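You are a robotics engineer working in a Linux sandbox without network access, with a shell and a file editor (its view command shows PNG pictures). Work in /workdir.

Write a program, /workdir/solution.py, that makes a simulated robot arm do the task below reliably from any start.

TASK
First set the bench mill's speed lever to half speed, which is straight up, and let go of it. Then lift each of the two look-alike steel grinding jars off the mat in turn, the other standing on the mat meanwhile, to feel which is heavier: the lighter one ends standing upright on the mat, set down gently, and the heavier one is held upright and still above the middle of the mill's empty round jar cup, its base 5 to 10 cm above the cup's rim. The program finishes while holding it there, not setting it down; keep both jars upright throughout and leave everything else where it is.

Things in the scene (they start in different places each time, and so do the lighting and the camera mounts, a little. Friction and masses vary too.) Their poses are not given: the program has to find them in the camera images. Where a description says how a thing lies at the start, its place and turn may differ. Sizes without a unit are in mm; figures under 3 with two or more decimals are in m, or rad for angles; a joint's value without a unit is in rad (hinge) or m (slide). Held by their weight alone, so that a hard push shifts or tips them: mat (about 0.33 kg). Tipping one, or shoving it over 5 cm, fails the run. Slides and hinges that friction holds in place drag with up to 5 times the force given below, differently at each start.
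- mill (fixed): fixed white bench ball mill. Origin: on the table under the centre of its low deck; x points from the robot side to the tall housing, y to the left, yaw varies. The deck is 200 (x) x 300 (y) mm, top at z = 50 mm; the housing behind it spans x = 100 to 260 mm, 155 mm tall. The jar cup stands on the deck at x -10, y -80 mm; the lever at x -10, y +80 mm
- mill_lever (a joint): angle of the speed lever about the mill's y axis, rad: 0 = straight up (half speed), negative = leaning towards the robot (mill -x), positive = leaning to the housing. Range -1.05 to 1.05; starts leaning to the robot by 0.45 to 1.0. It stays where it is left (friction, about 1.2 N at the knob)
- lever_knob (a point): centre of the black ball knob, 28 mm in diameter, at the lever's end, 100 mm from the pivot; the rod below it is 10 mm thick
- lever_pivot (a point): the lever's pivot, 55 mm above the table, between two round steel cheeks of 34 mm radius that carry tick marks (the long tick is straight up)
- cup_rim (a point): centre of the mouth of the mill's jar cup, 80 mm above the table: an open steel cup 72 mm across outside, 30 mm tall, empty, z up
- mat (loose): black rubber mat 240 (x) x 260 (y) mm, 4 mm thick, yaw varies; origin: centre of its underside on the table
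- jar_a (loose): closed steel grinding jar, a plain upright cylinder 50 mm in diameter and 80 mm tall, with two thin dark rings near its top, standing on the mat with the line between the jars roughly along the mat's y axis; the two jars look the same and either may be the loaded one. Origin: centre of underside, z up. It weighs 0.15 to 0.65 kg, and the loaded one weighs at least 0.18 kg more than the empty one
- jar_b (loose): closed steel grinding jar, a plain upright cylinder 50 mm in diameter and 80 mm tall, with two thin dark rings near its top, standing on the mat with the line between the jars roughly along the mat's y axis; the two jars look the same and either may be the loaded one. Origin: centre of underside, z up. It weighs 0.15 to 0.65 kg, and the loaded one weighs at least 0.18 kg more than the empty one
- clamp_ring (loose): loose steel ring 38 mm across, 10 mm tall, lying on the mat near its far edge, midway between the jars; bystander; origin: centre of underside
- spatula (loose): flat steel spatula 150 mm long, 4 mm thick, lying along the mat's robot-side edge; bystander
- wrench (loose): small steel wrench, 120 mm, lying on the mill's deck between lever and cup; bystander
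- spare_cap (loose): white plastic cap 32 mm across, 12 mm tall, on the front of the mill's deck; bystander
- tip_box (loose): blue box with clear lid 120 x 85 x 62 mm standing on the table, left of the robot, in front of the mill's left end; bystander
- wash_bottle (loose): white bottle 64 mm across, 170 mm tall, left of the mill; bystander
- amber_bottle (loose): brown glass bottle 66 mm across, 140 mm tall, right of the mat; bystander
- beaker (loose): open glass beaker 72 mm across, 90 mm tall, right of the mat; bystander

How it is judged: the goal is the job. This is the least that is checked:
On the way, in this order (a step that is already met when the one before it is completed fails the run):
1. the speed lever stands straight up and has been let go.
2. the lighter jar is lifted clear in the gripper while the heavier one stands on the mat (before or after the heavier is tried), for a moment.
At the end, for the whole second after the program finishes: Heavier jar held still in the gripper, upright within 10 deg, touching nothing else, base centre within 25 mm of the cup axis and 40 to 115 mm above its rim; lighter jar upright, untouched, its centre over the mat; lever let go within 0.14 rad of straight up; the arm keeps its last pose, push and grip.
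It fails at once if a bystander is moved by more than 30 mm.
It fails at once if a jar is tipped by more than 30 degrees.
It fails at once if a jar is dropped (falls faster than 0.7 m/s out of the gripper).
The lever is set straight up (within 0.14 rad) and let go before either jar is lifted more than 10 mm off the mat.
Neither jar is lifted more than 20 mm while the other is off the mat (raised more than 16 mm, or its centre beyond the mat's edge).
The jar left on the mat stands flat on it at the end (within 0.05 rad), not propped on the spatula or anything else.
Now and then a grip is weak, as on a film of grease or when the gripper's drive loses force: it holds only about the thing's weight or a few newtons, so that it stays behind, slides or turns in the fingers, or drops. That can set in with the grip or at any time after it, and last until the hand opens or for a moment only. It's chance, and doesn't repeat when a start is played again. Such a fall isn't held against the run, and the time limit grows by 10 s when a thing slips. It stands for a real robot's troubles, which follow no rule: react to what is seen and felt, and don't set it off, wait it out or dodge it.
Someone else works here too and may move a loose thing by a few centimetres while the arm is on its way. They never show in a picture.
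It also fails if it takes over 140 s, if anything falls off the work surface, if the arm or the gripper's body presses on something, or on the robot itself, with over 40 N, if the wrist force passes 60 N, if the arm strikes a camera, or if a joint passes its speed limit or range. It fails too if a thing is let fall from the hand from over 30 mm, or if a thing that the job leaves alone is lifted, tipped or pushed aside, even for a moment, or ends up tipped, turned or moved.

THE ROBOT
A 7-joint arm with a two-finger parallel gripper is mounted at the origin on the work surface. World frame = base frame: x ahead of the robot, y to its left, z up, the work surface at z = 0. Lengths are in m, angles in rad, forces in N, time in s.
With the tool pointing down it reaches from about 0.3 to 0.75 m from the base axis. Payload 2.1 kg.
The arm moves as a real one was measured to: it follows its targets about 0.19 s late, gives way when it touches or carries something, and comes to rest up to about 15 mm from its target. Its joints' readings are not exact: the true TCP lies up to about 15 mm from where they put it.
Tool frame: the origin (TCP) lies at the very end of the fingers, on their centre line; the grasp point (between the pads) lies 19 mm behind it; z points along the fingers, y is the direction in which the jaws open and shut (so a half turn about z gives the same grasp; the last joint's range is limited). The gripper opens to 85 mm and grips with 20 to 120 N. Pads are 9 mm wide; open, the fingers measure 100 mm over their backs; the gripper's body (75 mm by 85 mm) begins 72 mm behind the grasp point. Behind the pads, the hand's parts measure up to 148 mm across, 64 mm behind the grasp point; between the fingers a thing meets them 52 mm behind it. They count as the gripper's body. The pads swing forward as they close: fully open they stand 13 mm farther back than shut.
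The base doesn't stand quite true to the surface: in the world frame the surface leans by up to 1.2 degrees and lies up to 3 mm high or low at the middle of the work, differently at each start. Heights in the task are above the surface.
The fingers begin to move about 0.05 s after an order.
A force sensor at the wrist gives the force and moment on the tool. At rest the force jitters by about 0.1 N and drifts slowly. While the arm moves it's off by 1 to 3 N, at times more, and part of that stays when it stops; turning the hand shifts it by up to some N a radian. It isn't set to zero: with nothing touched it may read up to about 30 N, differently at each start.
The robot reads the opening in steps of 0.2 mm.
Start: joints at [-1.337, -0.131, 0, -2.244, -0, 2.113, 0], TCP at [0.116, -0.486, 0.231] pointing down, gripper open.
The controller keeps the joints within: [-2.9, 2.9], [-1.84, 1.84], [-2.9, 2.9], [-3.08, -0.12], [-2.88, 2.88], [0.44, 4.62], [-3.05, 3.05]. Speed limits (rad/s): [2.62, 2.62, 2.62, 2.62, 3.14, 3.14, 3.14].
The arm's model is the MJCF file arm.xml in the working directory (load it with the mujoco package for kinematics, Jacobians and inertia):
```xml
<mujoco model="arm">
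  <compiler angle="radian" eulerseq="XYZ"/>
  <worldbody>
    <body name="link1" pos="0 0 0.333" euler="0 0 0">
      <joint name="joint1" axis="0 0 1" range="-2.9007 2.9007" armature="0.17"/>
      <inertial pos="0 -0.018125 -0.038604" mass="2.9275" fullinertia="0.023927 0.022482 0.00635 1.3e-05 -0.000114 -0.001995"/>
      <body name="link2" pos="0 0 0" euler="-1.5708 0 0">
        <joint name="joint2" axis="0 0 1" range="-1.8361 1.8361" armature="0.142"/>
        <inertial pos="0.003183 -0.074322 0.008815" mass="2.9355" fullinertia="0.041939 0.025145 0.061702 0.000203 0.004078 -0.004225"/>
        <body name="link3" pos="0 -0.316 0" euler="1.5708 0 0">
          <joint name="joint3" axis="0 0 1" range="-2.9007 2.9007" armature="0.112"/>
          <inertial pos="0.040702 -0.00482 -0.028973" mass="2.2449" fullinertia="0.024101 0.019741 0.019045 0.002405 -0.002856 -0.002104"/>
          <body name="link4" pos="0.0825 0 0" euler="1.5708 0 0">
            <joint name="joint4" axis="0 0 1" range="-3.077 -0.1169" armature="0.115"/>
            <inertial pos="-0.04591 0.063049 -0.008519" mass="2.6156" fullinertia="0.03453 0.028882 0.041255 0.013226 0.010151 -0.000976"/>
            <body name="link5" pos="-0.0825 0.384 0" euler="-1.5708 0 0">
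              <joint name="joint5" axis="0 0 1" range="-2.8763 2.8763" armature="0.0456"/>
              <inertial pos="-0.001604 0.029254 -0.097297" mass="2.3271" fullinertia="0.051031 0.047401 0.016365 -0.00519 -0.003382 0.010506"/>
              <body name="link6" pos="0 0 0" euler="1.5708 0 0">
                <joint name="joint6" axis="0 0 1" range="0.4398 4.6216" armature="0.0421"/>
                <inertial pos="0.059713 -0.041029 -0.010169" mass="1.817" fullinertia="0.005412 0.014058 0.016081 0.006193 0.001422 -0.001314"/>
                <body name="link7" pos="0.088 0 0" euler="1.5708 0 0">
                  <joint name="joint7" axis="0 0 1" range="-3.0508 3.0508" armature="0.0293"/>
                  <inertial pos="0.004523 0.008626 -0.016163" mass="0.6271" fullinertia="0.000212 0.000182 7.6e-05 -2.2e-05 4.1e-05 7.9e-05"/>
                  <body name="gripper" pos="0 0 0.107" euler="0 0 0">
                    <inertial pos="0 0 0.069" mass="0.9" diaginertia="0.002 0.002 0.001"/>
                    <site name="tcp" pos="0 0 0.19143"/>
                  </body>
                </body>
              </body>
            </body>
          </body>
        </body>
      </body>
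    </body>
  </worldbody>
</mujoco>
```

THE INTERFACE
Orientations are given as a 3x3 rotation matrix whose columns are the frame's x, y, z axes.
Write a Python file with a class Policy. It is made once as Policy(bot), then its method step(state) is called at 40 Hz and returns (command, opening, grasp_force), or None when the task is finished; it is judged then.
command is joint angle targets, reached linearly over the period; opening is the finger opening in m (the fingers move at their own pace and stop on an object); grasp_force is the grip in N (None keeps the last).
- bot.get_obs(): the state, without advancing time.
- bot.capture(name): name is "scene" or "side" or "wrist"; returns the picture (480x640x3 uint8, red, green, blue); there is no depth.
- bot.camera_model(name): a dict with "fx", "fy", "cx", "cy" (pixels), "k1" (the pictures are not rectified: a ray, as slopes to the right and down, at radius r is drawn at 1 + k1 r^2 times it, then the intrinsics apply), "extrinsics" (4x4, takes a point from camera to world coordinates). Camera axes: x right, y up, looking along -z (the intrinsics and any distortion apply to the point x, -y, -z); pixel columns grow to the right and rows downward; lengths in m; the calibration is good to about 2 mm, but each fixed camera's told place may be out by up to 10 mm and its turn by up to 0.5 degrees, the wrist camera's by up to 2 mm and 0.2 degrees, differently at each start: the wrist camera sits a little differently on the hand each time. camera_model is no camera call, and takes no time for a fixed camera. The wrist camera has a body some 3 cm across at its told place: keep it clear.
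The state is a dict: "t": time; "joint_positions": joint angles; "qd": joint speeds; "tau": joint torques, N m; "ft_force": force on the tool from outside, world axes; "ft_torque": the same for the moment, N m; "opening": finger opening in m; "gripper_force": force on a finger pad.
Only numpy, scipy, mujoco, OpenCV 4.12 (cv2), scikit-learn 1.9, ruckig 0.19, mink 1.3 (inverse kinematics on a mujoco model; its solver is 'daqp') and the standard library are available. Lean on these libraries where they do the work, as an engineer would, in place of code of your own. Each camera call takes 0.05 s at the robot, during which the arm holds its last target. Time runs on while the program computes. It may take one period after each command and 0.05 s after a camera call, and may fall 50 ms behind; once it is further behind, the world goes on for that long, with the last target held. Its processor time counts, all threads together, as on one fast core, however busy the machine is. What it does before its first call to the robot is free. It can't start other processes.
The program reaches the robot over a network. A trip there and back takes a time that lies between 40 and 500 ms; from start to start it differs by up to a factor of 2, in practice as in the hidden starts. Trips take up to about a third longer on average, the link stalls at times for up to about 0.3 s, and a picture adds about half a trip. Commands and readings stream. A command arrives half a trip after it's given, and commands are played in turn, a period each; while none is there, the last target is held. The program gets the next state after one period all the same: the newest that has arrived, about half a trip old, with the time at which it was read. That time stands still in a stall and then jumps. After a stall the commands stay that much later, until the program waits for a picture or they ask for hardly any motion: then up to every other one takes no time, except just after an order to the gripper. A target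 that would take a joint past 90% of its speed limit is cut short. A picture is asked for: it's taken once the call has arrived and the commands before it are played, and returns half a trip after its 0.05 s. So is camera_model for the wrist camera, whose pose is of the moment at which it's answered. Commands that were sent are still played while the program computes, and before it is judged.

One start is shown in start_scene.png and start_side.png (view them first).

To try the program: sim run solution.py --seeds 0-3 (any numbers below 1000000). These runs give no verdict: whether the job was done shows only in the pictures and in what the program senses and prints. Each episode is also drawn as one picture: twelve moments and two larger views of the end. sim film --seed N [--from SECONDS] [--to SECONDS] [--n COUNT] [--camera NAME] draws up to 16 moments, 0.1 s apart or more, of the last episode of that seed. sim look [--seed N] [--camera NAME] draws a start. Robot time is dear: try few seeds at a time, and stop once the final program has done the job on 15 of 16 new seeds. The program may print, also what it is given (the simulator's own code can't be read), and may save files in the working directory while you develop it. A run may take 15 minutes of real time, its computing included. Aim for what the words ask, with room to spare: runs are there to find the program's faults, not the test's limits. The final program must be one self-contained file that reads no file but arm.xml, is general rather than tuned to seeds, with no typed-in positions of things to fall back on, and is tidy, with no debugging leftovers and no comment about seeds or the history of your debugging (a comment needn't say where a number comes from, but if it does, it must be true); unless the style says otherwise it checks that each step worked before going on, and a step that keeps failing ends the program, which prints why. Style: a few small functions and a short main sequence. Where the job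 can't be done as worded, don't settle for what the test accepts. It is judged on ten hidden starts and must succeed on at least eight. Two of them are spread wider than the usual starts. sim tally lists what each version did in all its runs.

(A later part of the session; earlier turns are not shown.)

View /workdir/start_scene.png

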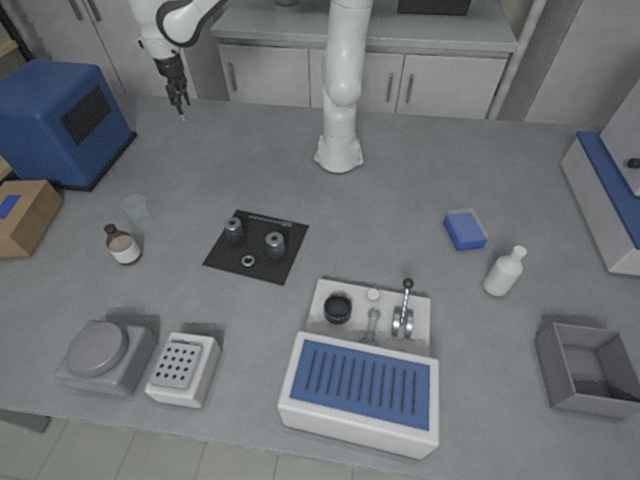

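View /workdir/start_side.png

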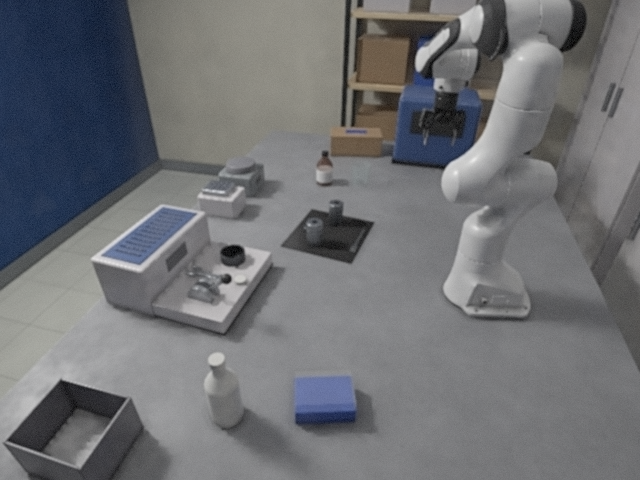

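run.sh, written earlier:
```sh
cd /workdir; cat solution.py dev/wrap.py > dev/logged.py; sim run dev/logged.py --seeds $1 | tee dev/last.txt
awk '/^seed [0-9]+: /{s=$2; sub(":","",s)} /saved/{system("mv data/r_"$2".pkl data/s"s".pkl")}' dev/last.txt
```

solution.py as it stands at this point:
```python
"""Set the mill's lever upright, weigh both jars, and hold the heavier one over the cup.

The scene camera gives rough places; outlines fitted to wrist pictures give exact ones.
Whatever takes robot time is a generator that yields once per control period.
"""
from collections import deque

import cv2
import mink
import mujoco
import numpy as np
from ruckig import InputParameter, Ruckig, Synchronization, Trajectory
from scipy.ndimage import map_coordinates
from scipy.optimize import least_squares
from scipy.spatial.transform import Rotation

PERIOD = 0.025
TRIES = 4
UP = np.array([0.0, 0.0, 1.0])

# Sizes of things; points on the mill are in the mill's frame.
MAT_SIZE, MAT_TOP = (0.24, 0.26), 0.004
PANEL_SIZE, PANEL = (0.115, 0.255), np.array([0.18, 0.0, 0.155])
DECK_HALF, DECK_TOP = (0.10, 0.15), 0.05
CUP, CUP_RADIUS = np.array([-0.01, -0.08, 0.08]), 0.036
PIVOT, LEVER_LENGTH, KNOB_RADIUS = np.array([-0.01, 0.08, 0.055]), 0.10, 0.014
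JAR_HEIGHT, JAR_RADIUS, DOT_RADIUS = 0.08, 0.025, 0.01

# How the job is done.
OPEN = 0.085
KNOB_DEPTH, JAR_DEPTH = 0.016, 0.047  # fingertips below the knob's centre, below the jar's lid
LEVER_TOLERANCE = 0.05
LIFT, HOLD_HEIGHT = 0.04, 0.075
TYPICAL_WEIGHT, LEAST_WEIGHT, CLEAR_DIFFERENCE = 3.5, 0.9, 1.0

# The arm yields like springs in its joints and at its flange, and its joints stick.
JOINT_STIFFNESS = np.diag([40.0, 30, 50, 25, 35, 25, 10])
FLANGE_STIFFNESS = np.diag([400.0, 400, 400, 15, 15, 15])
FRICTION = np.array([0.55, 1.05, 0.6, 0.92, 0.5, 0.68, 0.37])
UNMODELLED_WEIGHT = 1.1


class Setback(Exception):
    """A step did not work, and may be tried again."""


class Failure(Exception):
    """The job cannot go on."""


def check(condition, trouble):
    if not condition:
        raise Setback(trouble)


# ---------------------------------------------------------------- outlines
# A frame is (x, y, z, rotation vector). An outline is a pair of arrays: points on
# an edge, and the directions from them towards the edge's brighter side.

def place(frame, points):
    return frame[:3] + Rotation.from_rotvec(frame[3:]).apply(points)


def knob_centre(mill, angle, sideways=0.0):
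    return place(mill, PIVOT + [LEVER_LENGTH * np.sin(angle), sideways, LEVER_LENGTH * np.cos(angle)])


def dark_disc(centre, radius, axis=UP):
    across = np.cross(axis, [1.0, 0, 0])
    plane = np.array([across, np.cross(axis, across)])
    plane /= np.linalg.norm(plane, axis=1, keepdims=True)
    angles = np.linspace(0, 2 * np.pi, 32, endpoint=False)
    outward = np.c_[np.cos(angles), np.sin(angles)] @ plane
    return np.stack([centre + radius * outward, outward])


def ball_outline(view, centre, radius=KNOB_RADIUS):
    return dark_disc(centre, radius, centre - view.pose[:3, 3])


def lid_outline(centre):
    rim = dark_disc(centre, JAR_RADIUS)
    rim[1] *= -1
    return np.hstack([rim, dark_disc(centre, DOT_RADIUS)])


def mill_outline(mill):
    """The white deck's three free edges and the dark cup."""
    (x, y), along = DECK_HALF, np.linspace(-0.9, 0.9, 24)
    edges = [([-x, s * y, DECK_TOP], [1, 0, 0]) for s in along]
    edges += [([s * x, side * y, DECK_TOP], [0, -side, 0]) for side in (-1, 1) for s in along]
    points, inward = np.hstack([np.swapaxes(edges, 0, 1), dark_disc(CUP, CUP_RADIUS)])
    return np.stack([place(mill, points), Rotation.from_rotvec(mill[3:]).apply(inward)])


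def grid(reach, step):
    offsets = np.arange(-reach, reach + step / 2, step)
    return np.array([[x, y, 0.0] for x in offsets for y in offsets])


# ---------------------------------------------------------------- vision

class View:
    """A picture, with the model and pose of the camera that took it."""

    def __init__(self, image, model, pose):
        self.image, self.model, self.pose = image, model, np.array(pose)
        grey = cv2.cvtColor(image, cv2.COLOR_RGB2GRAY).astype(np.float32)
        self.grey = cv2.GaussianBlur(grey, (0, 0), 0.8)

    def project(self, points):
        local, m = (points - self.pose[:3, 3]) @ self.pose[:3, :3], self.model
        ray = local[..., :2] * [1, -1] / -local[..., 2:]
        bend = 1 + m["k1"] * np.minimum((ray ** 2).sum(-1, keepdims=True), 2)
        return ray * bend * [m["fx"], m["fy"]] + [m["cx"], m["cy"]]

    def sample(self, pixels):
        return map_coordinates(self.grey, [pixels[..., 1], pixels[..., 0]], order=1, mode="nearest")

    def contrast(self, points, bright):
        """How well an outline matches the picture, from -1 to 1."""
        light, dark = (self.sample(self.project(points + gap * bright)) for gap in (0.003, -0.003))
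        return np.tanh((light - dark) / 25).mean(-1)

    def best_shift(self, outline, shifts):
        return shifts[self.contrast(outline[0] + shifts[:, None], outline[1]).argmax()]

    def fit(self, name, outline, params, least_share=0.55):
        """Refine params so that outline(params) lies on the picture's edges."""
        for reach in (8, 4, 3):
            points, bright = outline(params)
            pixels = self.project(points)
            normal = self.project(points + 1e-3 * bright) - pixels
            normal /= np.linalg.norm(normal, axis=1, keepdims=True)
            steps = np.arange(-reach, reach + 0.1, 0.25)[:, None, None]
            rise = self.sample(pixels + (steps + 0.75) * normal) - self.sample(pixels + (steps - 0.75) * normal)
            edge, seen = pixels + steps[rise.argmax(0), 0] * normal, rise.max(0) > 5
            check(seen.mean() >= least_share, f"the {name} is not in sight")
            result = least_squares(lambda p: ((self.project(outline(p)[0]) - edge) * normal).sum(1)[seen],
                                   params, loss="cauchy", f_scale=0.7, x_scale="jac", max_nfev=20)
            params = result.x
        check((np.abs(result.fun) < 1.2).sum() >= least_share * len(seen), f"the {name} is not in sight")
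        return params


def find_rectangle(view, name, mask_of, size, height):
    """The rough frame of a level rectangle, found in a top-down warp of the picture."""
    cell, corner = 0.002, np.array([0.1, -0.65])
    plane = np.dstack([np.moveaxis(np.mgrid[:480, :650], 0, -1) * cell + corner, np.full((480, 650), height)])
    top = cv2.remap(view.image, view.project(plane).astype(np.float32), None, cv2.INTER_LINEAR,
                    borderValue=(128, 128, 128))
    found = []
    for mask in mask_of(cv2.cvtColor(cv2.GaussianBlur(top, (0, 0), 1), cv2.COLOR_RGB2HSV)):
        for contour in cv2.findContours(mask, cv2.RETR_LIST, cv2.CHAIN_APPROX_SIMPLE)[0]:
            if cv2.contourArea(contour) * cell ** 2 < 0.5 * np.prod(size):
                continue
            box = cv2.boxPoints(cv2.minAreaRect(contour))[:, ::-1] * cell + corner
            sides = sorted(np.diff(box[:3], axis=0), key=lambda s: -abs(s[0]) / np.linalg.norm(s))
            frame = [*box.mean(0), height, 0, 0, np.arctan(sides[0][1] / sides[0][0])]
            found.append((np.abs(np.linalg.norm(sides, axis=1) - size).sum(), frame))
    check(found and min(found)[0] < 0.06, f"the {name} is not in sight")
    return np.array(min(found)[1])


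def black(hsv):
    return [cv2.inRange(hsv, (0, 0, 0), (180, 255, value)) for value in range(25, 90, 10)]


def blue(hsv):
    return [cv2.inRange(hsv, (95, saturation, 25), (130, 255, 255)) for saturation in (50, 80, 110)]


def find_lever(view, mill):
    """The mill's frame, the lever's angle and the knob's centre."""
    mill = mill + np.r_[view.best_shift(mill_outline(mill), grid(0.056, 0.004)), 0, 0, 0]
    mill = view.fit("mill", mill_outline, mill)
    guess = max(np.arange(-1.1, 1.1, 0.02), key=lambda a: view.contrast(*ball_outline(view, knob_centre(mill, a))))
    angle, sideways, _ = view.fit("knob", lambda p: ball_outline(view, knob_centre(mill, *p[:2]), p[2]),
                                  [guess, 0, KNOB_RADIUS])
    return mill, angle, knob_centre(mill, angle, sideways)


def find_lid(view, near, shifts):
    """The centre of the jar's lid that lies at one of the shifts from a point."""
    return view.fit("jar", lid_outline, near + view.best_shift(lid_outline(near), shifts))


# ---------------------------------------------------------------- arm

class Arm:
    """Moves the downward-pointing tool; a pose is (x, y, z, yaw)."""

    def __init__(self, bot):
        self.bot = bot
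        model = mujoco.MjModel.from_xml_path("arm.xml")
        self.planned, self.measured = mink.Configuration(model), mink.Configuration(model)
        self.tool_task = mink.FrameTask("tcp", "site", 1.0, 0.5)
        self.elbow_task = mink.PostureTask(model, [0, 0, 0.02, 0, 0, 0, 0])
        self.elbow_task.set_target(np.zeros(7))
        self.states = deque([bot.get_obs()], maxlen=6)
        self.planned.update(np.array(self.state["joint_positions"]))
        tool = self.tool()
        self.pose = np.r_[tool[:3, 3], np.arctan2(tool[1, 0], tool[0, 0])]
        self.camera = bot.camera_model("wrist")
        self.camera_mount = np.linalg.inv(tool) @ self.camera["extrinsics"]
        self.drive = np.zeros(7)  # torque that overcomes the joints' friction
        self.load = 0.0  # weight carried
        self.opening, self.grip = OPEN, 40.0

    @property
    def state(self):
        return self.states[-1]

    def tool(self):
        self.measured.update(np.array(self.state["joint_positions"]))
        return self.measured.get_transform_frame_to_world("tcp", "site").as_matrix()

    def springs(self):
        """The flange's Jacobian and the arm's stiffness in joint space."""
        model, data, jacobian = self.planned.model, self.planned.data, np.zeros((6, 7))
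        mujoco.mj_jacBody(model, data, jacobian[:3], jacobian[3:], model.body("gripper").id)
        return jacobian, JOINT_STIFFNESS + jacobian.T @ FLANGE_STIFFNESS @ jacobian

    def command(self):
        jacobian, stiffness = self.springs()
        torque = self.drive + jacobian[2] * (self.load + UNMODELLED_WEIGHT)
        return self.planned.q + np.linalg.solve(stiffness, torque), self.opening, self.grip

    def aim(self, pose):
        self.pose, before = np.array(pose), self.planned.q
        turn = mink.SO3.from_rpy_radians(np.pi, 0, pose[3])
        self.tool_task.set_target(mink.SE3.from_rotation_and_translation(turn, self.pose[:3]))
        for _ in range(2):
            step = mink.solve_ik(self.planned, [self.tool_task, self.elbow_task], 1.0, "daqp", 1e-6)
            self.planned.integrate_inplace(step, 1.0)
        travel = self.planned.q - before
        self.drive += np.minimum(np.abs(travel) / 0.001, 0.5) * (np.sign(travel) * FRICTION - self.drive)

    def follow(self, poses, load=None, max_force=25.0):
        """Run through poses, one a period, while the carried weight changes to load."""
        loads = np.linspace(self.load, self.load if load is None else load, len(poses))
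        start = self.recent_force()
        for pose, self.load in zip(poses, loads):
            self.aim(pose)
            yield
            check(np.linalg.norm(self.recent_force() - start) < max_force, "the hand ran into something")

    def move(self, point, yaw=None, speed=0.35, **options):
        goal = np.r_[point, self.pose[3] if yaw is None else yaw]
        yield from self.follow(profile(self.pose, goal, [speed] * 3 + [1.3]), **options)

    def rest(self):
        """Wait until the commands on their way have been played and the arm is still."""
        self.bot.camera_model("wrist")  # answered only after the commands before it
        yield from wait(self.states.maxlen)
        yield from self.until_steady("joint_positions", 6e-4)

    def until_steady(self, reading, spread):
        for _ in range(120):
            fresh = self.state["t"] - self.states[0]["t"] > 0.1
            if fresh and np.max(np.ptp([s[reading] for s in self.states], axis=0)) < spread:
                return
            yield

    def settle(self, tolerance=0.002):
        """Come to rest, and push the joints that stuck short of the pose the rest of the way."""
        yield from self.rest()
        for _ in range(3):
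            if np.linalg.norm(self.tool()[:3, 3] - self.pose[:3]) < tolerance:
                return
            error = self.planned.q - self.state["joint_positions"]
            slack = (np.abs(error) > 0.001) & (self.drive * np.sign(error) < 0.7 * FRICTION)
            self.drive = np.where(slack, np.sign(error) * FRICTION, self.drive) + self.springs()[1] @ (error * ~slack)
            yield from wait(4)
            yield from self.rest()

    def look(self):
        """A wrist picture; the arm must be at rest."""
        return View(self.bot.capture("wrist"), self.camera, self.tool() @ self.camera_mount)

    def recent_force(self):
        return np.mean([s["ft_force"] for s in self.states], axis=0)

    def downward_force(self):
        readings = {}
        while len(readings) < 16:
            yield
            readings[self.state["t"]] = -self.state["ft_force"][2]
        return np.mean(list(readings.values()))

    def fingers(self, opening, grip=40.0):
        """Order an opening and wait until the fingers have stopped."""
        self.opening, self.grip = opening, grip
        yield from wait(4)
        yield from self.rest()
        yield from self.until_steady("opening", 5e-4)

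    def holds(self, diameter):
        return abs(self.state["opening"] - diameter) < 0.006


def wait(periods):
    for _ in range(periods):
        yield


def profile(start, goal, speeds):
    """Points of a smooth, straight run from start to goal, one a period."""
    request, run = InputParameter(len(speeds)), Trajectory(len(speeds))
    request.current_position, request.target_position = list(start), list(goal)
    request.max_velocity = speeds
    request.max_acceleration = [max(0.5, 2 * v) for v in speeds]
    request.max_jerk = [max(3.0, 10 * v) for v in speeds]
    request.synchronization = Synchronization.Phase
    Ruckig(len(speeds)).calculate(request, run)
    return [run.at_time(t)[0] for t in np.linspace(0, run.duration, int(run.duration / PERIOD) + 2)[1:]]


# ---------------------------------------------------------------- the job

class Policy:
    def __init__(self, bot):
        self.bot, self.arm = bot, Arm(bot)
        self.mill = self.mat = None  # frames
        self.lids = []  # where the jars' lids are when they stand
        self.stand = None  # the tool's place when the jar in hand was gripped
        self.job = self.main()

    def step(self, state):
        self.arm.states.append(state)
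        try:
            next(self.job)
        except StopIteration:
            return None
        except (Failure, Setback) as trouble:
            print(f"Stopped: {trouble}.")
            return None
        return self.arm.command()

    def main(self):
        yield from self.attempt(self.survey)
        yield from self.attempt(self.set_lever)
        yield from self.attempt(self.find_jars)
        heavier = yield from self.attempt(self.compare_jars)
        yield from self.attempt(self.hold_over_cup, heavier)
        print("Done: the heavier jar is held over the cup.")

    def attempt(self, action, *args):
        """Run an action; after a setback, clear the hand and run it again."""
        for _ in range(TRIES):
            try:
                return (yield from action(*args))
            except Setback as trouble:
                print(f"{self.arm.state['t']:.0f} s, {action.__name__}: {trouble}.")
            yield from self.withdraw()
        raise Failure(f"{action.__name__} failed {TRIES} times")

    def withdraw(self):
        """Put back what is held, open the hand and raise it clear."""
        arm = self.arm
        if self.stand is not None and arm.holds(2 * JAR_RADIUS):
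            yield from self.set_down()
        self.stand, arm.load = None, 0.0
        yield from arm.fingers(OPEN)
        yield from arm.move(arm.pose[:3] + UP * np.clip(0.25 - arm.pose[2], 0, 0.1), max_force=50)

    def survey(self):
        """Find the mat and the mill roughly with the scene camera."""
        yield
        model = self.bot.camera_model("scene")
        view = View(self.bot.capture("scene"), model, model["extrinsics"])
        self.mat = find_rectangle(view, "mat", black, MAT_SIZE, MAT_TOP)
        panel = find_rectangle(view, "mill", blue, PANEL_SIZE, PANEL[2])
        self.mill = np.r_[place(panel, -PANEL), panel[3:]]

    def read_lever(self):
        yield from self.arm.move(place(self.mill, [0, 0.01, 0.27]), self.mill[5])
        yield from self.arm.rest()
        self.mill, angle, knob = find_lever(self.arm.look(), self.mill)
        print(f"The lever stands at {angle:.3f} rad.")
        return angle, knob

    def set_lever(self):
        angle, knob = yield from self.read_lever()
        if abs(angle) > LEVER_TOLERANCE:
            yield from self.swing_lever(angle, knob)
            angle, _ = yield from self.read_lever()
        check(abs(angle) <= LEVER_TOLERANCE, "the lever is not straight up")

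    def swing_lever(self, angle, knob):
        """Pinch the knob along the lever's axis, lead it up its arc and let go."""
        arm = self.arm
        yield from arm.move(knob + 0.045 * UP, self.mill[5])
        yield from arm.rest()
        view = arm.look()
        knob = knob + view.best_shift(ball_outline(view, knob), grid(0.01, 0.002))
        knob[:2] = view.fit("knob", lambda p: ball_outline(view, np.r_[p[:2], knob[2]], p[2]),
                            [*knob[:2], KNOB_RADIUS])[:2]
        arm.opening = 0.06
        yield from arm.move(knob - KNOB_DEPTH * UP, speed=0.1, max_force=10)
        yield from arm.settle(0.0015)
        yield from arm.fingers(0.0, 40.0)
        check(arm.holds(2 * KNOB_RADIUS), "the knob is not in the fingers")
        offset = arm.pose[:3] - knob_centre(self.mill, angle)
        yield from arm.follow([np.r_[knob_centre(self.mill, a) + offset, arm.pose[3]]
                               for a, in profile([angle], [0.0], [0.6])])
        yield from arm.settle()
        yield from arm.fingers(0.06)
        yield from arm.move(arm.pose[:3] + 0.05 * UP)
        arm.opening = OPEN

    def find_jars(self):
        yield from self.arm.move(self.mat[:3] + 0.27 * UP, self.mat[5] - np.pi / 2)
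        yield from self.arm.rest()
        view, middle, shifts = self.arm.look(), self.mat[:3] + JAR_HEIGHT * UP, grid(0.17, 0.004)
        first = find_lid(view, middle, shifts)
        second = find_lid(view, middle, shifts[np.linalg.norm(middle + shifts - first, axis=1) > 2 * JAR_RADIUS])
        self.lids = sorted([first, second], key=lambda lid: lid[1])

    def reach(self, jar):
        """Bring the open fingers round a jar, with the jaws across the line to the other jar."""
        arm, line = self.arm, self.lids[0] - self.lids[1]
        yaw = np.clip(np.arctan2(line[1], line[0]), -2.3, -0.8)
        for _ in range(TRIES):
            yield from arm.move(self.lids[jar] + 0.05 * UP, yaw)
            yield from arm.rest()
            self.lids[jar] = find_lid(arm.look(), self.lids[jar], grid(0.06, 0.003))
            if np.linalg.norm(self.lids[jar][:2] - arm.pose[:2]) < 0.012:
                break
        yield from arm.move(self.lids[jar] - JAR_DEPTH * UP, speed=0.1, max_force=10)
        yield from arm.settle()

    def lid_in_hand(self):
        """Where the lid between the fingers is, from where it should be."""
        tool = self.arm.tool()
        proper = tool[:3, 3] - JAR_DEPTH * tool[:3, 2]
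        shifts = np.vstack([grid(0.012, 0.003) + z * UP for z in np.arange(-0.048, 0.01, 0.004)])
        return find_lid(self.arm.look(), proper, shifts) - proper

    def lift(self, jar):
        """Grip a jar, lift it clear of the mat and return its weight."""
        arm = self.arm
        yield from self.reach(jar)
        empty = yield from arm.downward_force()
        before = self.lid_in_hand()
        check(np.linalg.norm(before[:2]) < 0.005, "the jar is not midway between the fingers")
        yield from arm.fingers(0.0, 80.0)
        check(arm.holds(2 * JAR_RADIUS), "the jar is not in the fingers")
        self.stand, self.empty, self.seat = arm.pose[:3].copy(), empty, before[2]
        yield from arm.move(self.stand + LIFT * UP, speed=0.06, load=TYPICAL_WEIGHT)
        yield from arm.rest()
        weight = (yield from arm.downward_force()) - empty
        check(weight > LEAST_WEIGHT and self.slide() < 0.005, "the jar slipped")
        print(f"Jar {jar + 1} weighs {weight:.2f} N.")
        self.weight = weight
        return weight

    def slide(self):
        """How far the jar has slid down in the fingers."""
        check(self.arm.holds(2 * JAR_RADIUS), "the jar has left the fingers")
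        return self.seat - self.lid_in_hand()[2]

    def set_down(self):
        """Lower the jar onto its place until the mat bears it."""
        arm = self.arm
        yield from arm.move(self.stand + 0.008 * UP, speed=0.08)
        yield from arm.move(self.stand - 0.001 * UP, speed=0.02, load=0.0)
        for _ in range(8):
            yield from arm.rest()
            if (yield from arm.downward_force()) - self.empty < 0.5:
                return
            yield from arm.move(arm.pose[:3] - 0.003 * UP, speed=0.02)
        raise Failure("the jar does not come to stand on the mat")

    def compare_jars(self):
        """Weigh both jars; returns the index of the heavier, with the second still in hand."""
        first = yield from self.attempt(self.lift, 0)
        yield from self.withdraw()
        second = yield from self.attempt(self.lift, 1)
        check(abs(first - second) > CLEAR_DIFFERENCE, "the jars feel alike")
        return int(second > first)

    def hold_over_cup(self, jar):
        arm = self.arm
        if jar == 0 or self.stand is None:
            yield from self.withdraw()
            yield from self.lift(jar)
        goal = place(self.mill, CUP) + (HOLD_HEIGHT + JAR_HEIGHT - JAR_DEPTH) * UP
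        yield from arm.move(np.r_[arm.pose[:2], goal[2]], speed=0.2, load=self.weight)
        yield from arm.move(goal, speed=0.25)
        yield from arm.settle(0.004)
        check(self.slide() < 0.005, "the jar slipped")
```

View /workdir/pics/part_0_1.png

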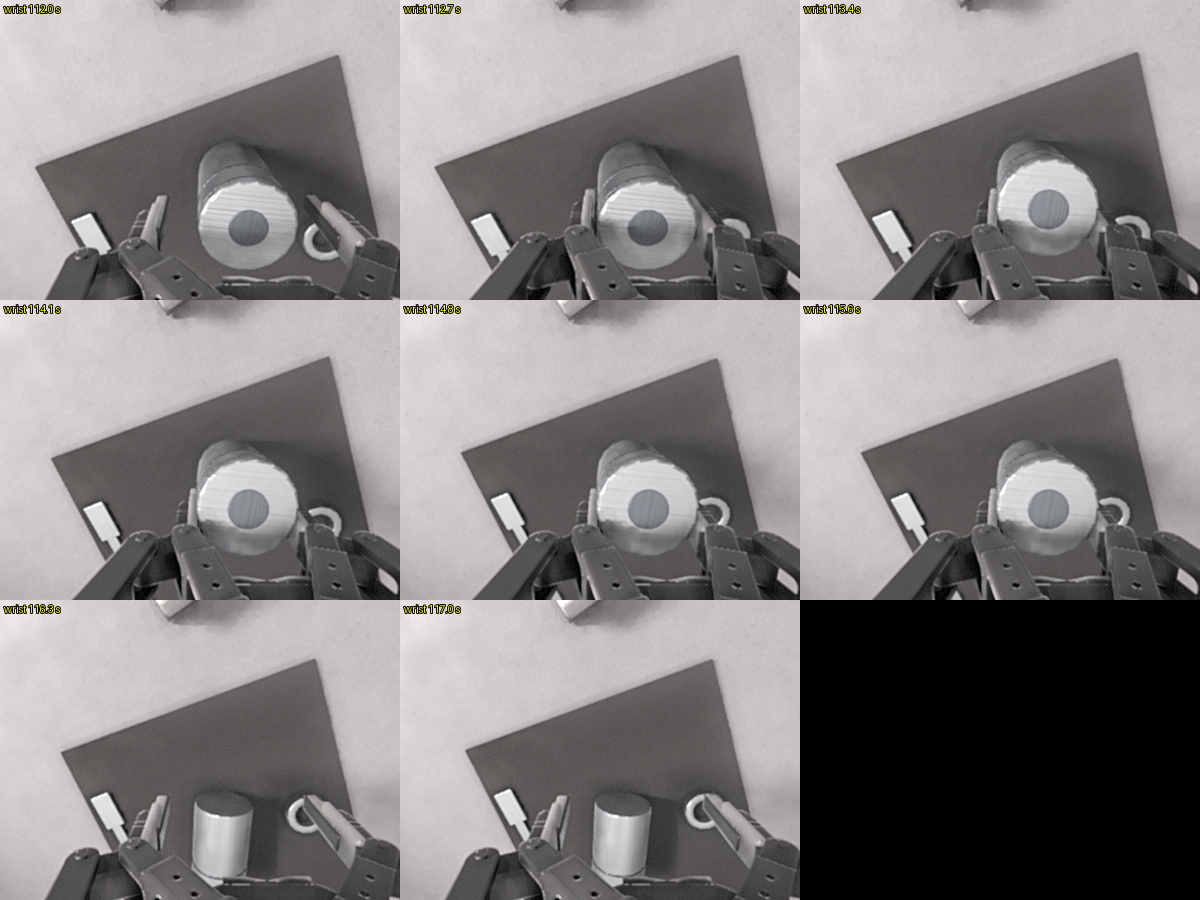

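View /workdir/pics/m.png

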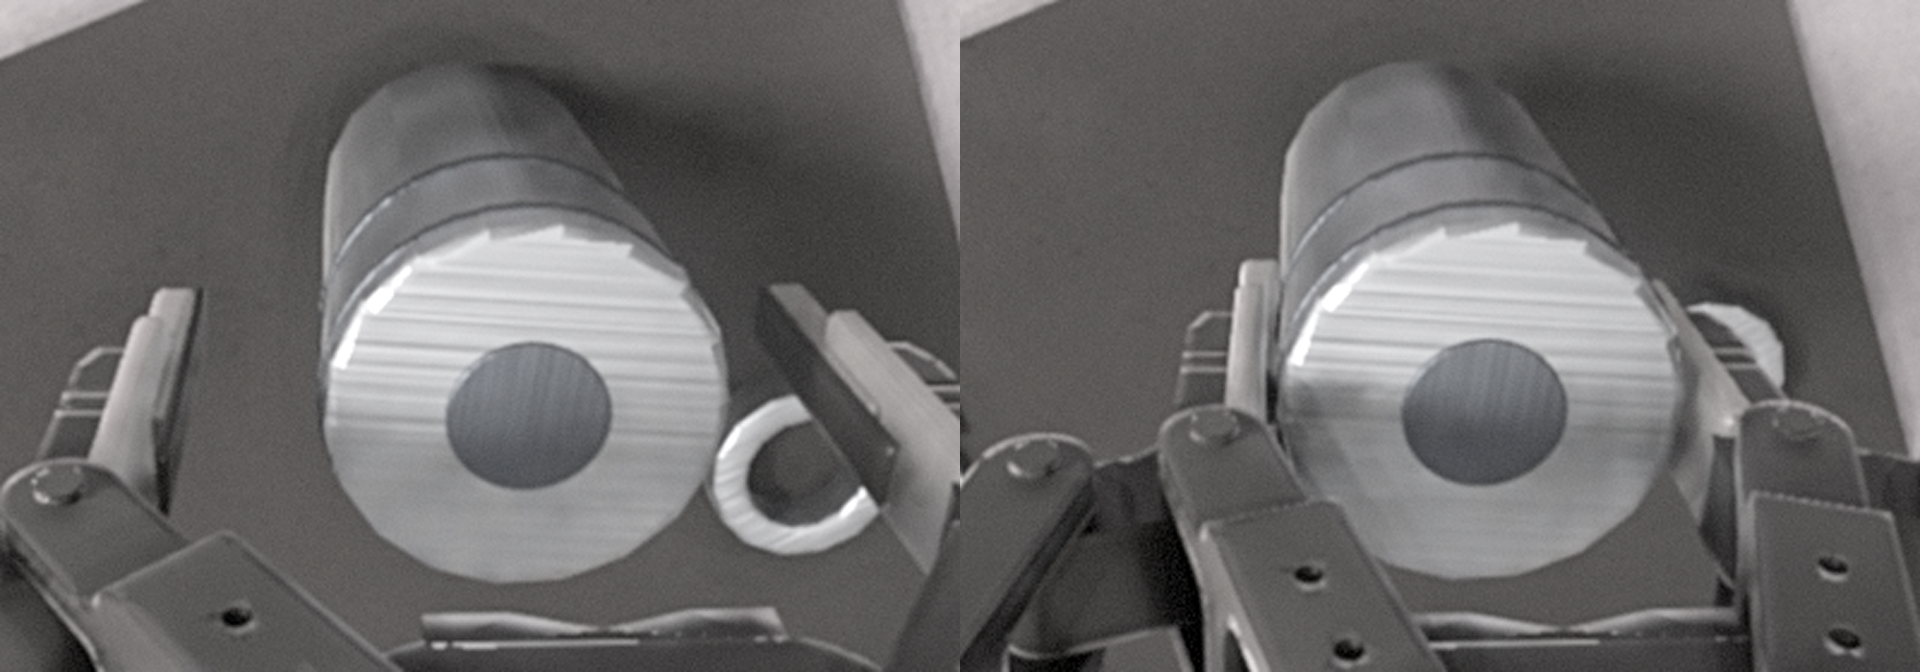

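```bash
cd /workdir; python - <<'E'
s=open('solution.py').read()
def rep(a,b):
    global s
    assert s.count(a)==1,a
    s=s.replace(a,b)
rep("from collections import deque","from collections import deque, namedtuple")
rep("0.016, 0.047 ","0.016, 0.052 ")
rep("LEVER_TOLERANCE = 0.05\nLIFT, HOLD_HEIGHT = 0.04, 0.075\n","LEVER_TOLERANCE, CENTRE_TOLERANCE, SLIP_TOLERANCE = 0.05, 0.0015, 0.005\nLIFT, HOLD_HEIGHT, CARRY_HEIGHT = 0.04, 0.075, 0.18\n")
rep('''

class Setback''','''
# A jar in the hand: which one, and the tool's place, the force reading and the lid's seat at the grip.
Grip = namedtuple("Grip", "jar stand tare seat")


class Setback''')
rep('''def lid_outline(centre):
    rim = dark_disc(centre, JAR_RADIUS)
    rim[1] *= -1
    return np.hstack([rim, dark_disc(centre, DOT_RADIUS)])
''','''def dot_outline(centre):
    """The grey dot in the middle of a jar's lid."""
    return dark_disc(centre, DOT_RADIUS)


def lid_outline(centre):
    rim = dark_disc(centre, JAR_RADIUS)
    rim[1] *= -1
    return np.hstack([rim, dot_outline(centre)])
''')
rep('''def find_lid(view, near, shifts):
    """The centre of the jar's lid that lies at one of the shifts from a point."""
    return view.fit("jar", lid_outline, near + view.best_shift(lid_outline(near), shifts))
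''','''def find_lid(view, near, shifts, avoid=None):
    """The centre of a standing jar's lid, at one of the shifts from a point."""
    if avoid is not None:
        shifts = shifts[np.linalg.norm((near + shifts - avoid)[:, :2], axis=1) > 2 * JAR_RADIUS]
    guess = near + view.best_shift(lid_outline(near), shifts)
    lid = view.fit("jar", lid_outline, guess)
    check(abs(lid[2] - guess[2]) < 0.035, "the jar is not in sight")
    return lid


def find_close(view, name, outline, near):
    """The centre of a small outline that lies between the fingers."""
    return view.fit(name, outline, near + view.best_shift(outline(near), grid(0.014, 0.002)))
''')
rep('mink.FrameTask("tcp", "site", 1.0, 0.5)','mink.FrameTask("tcp", "site", 1.0, 0.5, lm_damping=1.0)')
rep('''    def follow(self, poses, load=None, max_force=25.0):
        """Run through poses, one a period, while the carried weight changes to load."""''','''    def follow(self, poses, load=None, max_force=25.0, until=lambda: False):
        """Run through poses, one a period, while the carried weight changes to load."""''')
rep('''            self.aim(pose)
            yield
''','''            if until():
                return
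            self.aim(pose)
            yield
''')
rep('''        for _ in range(3):
            if np.linalg.norm(self.tool()''','''        for _ in range(5):
            if np.linalg.norm(self.tool()''')
rep('''    def recent_force(self):''','''    def seat(self, locate, depth):
        """How far the thing between the fingers is, in tool axes, from lying depth behind their tips."""
        tool = self.tool()
        proper = tool[:3, 3] - depth * tool[:3, 2]
        return (locate(self.look(), proper) - proper) @ tool[:3, :3]

    def straddle(self, target, locate, depth):
        """Lower the open fingers round a thing and centre them on it by sight; returns its seat."""
        yield from self.move(target - depth * UP, speed=0.1, max_force=10)
        yield from self.rest()
        for tolerance in CENTRE_TOLERANCE * np.array([1, 1, 1.5, 2]):
            seat, tool = self.seat(locate, depth), self.tool()
            if np.all(np.abs(seat) < tolerance * np.array([1, 1.5, 3])):
                return seat
            yield from self.move(tool[:3, 3] + tool[:3, :3] @ seat, max_force=10)
            yield from self.settle(0.0015)
        raise Setback("the fingers do not centre")

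    def recent_force(self):''')
rep('''    def holds(self, diameter):
        return abs(self.state["opening"] - diameter) < 0.006
''','''    def pinch(self, name, diameter):
        yield from self.fingers(0.0)
        check(abs(self.state["opening"] - diameter) < 0.005, f"the {name} is not squarely in the fingers")

    def empty(self):
        return self.state["opening"] < 0.015
''')
rep('''    def fingers(self, opening, grip=40.0):''','''    def fingers(self, opening):''')
rep("self.opening, self.grip = opening, grip","self.opening = opening")
rep("self.opening, self.grip = OPEN, 40.0","self.opening = OPEN")
rep("self.opening, self.grip\n","self.opening, GRIP_FORCE\n")
rep("OPEN = 0.085\n","OPEN, GRIP_FORCE = 0.085, 45.0\n")
rep('''def find_close(view, name, outline, near):
    """The centre of a small outline that lies between the fingers."""
    return view.fit(name, outline, near + view.best_shift(outline(near), grid(0.014, 0.002)))
''','''def find_close(view, name, outline, near):
    return view.fit(name, outline, near + view.best_shift(outline(near), grid(0.014, 0.002)))


def close_lid(view, near):
    return find_close(view, "jar", dot_outline, near)


def close_knob(view, near):
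    return find_close(view, "knob", lambda centre: ball_outline(view, centre, KNOB_RADIUS - BLUR), near)
''')
rep("0.08, 0.025, 0.01\n","0.08, 0.025, 0.01\nBLUR = 0.00015  # blur makes a dark ball look this much smaller\n")
s=s[:s.index("class Policy:")]+'''class Policy:
    def __init__(self, bot):
        self.bot, self.arm = bot, Arm(bot)
        self.mill = self.mat = None  # frames
        self.lids = []  # where the jars' lids are when they stand
        self.weights = [TYPICAL_WEIGHT, TYPICAL_WEIGHT]
        self.grip = None
        self.job = self.main()

    def step(self, state):
        self.arm.states.append(state)
        try:
            next(self.job)
        except StopIteration:
            return None
        except (Failure, Setback) as trouble:
            print(f"Stopped: {trouble}.")
            return None
        return self.arm.command()

    def main(self):
        yield from self.attempt(self.survey)
        yield from self.attempt(self.set_lever)
        yield from self.attempt(self.find_jars)
        heavier = yield from self.attempt(self.compare_jars)
        yield from self.attempt(self.hold_over_cup, heavier)
        print("Done: the heavier jar is held over the cup.")

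    def attempt(self, action, *args):
        """Run an action; after a setback, clear the hand and run it again."""
        for _ in range(TRIES):
            try:
                return (yield from action(*args))
            except Setback as trouble:
                print(f"{self.arm.state['t']:.0f} s, {action.__name__}: {trouble}.")
            yield from self.put_back() if self.grip else self.let_go()
        raise Failure(f"{action.__name__} failed {TRIES} times")

    def let_go(self):
        arm = self.arm
        yield from arm.fingers(OPEN)
        yield from arm.move(arm.pose[:3] + UP * np.clip(0.25 - arm.pose[2], 0, 0.1), load=0.0, max_force=50)

    def survey(self):
        """Find the mat and the mill roughly with the scene camera."""
        model = self.bot.camera_model("scene")
        view = View(self.bot.capture("scene"), model, model["extrinsics"])
        self.mat = find_rectangle(view, "mat", black, MAT_SIZE, MAT_TOP)
        panel = find_rectangle(view, "mill", blue, PANEL_SIZE, PANEL[2])
        self.mill = np.r_[place(panel, -PANEL), panel[3:]]
        yield

    def look_from(self, point, yaw=None):
        point = np.r_[point[:2] * min(1, REACH / np.linalg.norm(point[:2])), point[2]]
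        yield from self.arm.move(point, yaw)
        yield from self.arm.rest()
        return self.arm.look()

    def read_lever(self):
        view = yield from self.look_from(place(self.mill, [0, 0.01, 0.25]), self.mill[5])
        self.mill, angle, knob = find_lever(view, self.mill)
        print(f"The lever stands at {angle:.3f} rad.")
        return angle, knob

    def set_lever(self):
        angle, knob = yield from self.read_lever()
        if abs(angle) > LEVER_TOLERANCE:
            yield from self.swing_lever(angle, knob)
            angle, _ = yield from self.read_lever()
        check(abs(angle) <= LEVER_TOLERANCE, "the lever is not straight up")

    def swing_lever(self, angle, knob):
        """Pinch the knob along the lever's axis, lead it up its arc and let go."""
        arm = self.arm
        yield from arm.move(knob + 0.035 * UP, self.mill[5])
        yield from arm.straddle(knob, close_knob, KNOB_DEPTH)
        offset = arm.tool()[:3, 3] - knob_centre(self.mill, angle)
        yield from arm.pinch("knob", 2 * KNOB_RADIUS)
        arc = [np.r_[knob_centre(self.mill, a) + offset, arm.pose[3]] for a, in profile([angle], [0.0], [0.6])]
        yield from arm.follow(arc)
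        yield from arm.settle()
        arm.drive = np.clip(arm.drive, -FRICTION, FRICTION)  # stop pushing, or the hand springs forward
        yield from wait(12)
        yield from self.let_go()

    def find_jars(self):
        view = yield from self.look_from(place(self.mat, [0, -0.025, 0.27]), self.mat[5] - np.pi / 2)
        middle, shifts = self.mat[:3] + JAR_HEIGHT * UP, grid(0.17, 0.004)
        first = find_lid(view, middle, shifts)
        self.lids = sorted([first, find_lid(view, middle, shifts, avoid=first)], key=lambda lid: lid[1])

    def hover(self, jar):
        """Go above a jar, with the jaws across the line to the other one, and follow it if it was moved."""
        line = self.lids[0] - self.lids[1]
        yaw = np.clip(np.arctan2(line[1], line[0]), -2.3, -0.8)
        for _ in range(TRIES):
            view = yield from self.look_from(self.lids[jar] + 0.05 * UP, yaw)
            self.lids[jar] = find_lid(view, self.lids[jar], grid(0.06, 0.003), avoid=self.lids[1 - jar])
            if np.linalg.norm(self.lids[jar][:2] - self.arm.pose[:2]) < 0.012:
                return
        raise Setback("the jar does not stay in one place")

    def weigh(self, jar):
        """Grip a jar, lift it clear of the mat and feel its weight."""
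        arm = self.arm
        yield from self.hover(jar)
        seat = yield from arm.straddle(self.lids[jar], close_lid, JAR_DEPTH)
        tare = yield from arm.downward_force()
        yield from arm.pinch("jar", 2 * JAR_RADIUS)
        self.grip = Grip(jar, arm.tool()[:3, 3], tare, seat)
        yield from arm.move(arm.pose[:3] + LIFT * UP, speed=0.06, load=self.weights[jar])
        yield from arm.rest()
        weight = (yield from arm.downward_force()) - tare
        self.check_grip(weight)
        self.weights[jar] = weight
        print(f"Jar {jar + 1} weighs {weight:.2f} N.")

    def check_grip(self, weight):
        check(not self.arm.empty(), "the jar has left the fingers")
        check(weight > LEAST_WEIGHT, "the hand does not bear the jar")
        moved = self.arm.seat(close_lid, JAR_DEPTH) - self.grip.seat
        check(np.hypot(moved[0], moved[2]) < SLIP_TOLERANCE, "the jar has slipped in the fingers")

    def carry(self, point):
        """Take the jar to a point by a path that clears the mill; stop if it falls."""
        arm = self.arm
        height = self.mill[2] + CARRY_HEIGHT + JAR_HEIGHT - JAR_DEPTH
        for stop in np.r_[arm.pose[:2], height], np.r_[point[:2], height], point:
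            yield from arm.move(stop, speed=0.25, load=self.weights[self.grip.jar], until=arm.empty)

    def lower(self):
        """Lower the jar onto its place until it is felt to stand, however far it has slid."""
        arm, (_, stand, tare, _) = self.arm, self.grip
        if arm.pose[2] > stand[2] + 2 * LIFT:
            yield from self.carry(stand + JAR_DEPTH * UP)
        for depth in np.arange(0.0, 0.02, 0.004):
            yield from arm.move(stand - depth * UP, speed=0.02, load=0.0,
                                until=lambda: arm.empty() or arm.recent_force()[2] + tare > 1.5)
            yield from arm.rest()
            if arm.empty() or (yield from arm.downward_force()) - tare < 0.5:
                return
        raise Failure("the jar does not come to stand")

    def put_back(self):
        """Set the jar down, let go, and see where it stands."""
        arm, jar = self.arm, self.grip.jar
        if not arm.empty():
            yield from self.lower()
        self.grip, fell = None, arm.empty()
        yield from self.let_go()
        near, shifts = self.lids[jar], grid(0.04, 0.003)
        view = yield from self.look_from(np.r_[arm.pose[:2], 0.27] if fell else arm.pose[:3])
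        if fell:  # it may stand anywhere below the hand, on the table or on the mill's deck
            near = np.r_[arm.pose[:2], self.mat[2] + JAR_HEIGHT]
            shifts = np.vstack([grid(0.16, 0.004) + height * UP for height in (0, DECK_TOP)])
        try:
            self.lids[jar] = find_lid(view, near, shifts, avoid=self.lids[1 - jar])
        except Setback:
            raise Failure(f"jar {jar + 1} is no longer seen standing upright") from None

    def compare_jars(self):
        """Weigh both jars and return the heavier; the second is left in the hand."""
        yield from self.attempt(self.weigh, 0)
        yield from self.put_back()
        yield from self.attempt(self.weigh, 1)
        check(np.ptp(self.weights) > CLEAR_DIFFERENCE, "the jars feel alike")
        return int(np.argmax(self.weights))

    def hold_over_cup(self, jar):
        arm = self.arm
        if self.grip and self.grip.jar != jar:
            yield from self.put_back()
        if not self.grip:
            yield from self.weigh(jar)
        goal = place(self.mill, CUP) + (HOLD_HEIGHT + JAR_HEIGHT - JAR_DEPTH) * UP
        yield from self.carry(goal)
        yield from arm.settle(0.004)
        self.check_grip((yield from arm.downward_force()) - self.grip.tare)
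        check(np.linalg.norm(arm.tool()[:3, 3] - goal) < 0.01, "the hand is not over the cup")
'''
rep("OPEN, GRIP_FORCE = 0.085, 45.0\n","OPEN, GRIP_FORCE, REACH = 0.085, 45.0, 0.74\n")
open('solution.py','w').write(s)
E
cat >> dev/wrap.py <<'E'
_seat=Arm.seat
def _s(s,*a):
    r=_seat(s,*a); print(f"   {s.state['t']:.1f} seat",np.round(r*1e3,1),round(s.state['opening']*1e3,1)); return r
Arm.seat=_s
E
bash dev/run.sh 1-3
```

```text
seed 1: ran (65.54 s, 0.31 s of it while the program computed)
  peaks (forces smoothed over 0.04 s; joint_speed as a share of its limit): {'wrist_N': 9.6, 'joint_speed': 0.45}
  printed:
    The lever stands at -0.544 rad.
       8.1 seat [ 1.1 -3.  -3.5] 85.0
       11.6 seat [-0.2  0.4 -0.1] 85.0
    The lever stands at -0.006 rad.
       31.7 seat [-5.7 -1.8 -7. ] 85.0
       34.5 seat [ 0.3 -0.5  0.5] 85.0
       38.7 seat [0.3 1.1 1.1] 48.8
    Jar 1 weighs 2.27 N.
       50.8 seat [-3.8 -1.2 -8.2] 85.0
       53.7 seat [ 0.6 -0.9  0.7] 85.0
       58.0 seat [0.6 1.3 1.6] 48.8
    Jar 2 weighs 5.16 N.
       63.3 seat [0.3 1.3 1.2] 48.8
    Done: the heavier jar is held over the cup.
    saved 7854
seed 2: ran (78.78 s, 0.34 s of it while the program computed)
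  peaks (forces smoothed over 0.04 s; joint_speed as a share of its limit): {'wrist_N': 8.87, 'joint_speed': 0.45}
  printed:
    The lever stands at -0.627 rad.
       7.6 seat [-0.2 -2.9 -2.9] 85.0
       10.6 seat [ 0.3  0.2 -0. ] 85.0
    The lever stands at -0.008 rad.
       30.9 seat [-3.3 -2.8 -6.7] 85.0
       33.3 seat [0.1 0.  0.5] 85.0
       37.2 seat [ 0.4 -0.4  1.1] 48.8
    Jar 1 weighs 5.06 N.
       48.4 seat [-3.1 -0.9 -5.6] 85.0
       50.0 seat [0.4 0.3 0.5] 85.0
       53.7 seat [ 0.4 -0.5  0.7] 48.8
    Jar 2 weighs 2.25 N.
       64.8 seat [-3.5 -2.6 -6.9] 85.0
       67.2 seat [ 1.4 -0.4  0.3] 85.0
       70.9 seat [ 1.4 -0.5  0.8] 48.8
    Jar 1 weighs 4.73 N.
       76.8 seat [ 1.1 -0.4  0.4] 48.8
    Done: the heavier jar is held over the cup.
    saved 3660
seed 3: ran (81.58 s, 0.33 s of it while the program computed)
  peaks (forces smoothed over 0.04 s; joint_speed as a share of its limit): {'wrist_N': 7.64, 'joint_speed': 0.43}
  printed:
    The lever stands at -0.790 rad.
       7.5 seat [ 1.8 -3.5 -3.3] 85.0
       10.0 seat [-1.1 -0.6 -0.8] 85.0
    The lever stands at -0.007 rad.
       29.9 seat [-3.1 -2.5 -6.7] 85.0
       32.6 seat [ 0.3 -0.1  0.5] 85.0
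       36.6 seat [ 0.3 -0.2  1.1] 48.8
    Jar 1 weighs 5.60 N.
       48.3 seat [-5.7 -1.9 -7.2] 85.0
       51.1 seat [ 0.4 -0.1 -0.2] 85.0
       55.1 seat [ 0.6 -0.3  0.5] 48.8
    Jar 2 weighs 2.42 N.
       66.8 seat [-4.8 -2.7 -7.7] 85.0
       69.7 seat [ 0.2 -0.2  0.5] 85.0
       73.8 seat [ 0.3 -0.2  1.2] 48.8
    Jar 1 weighs 5.69 N.
       79.4 seat [ 0.1 -0.2  0.9] 48.8
    Done: the heavier jar is held over the cup.
    saved 26570
seed 1 drawn, picture: /workdir/pics/film_10_1.png
seed 2 drawn, picture: /workdir/pics/film_10_2.png
seed 3 drawn, picture: /workdir/pics/film_10_3.png
3 run
```

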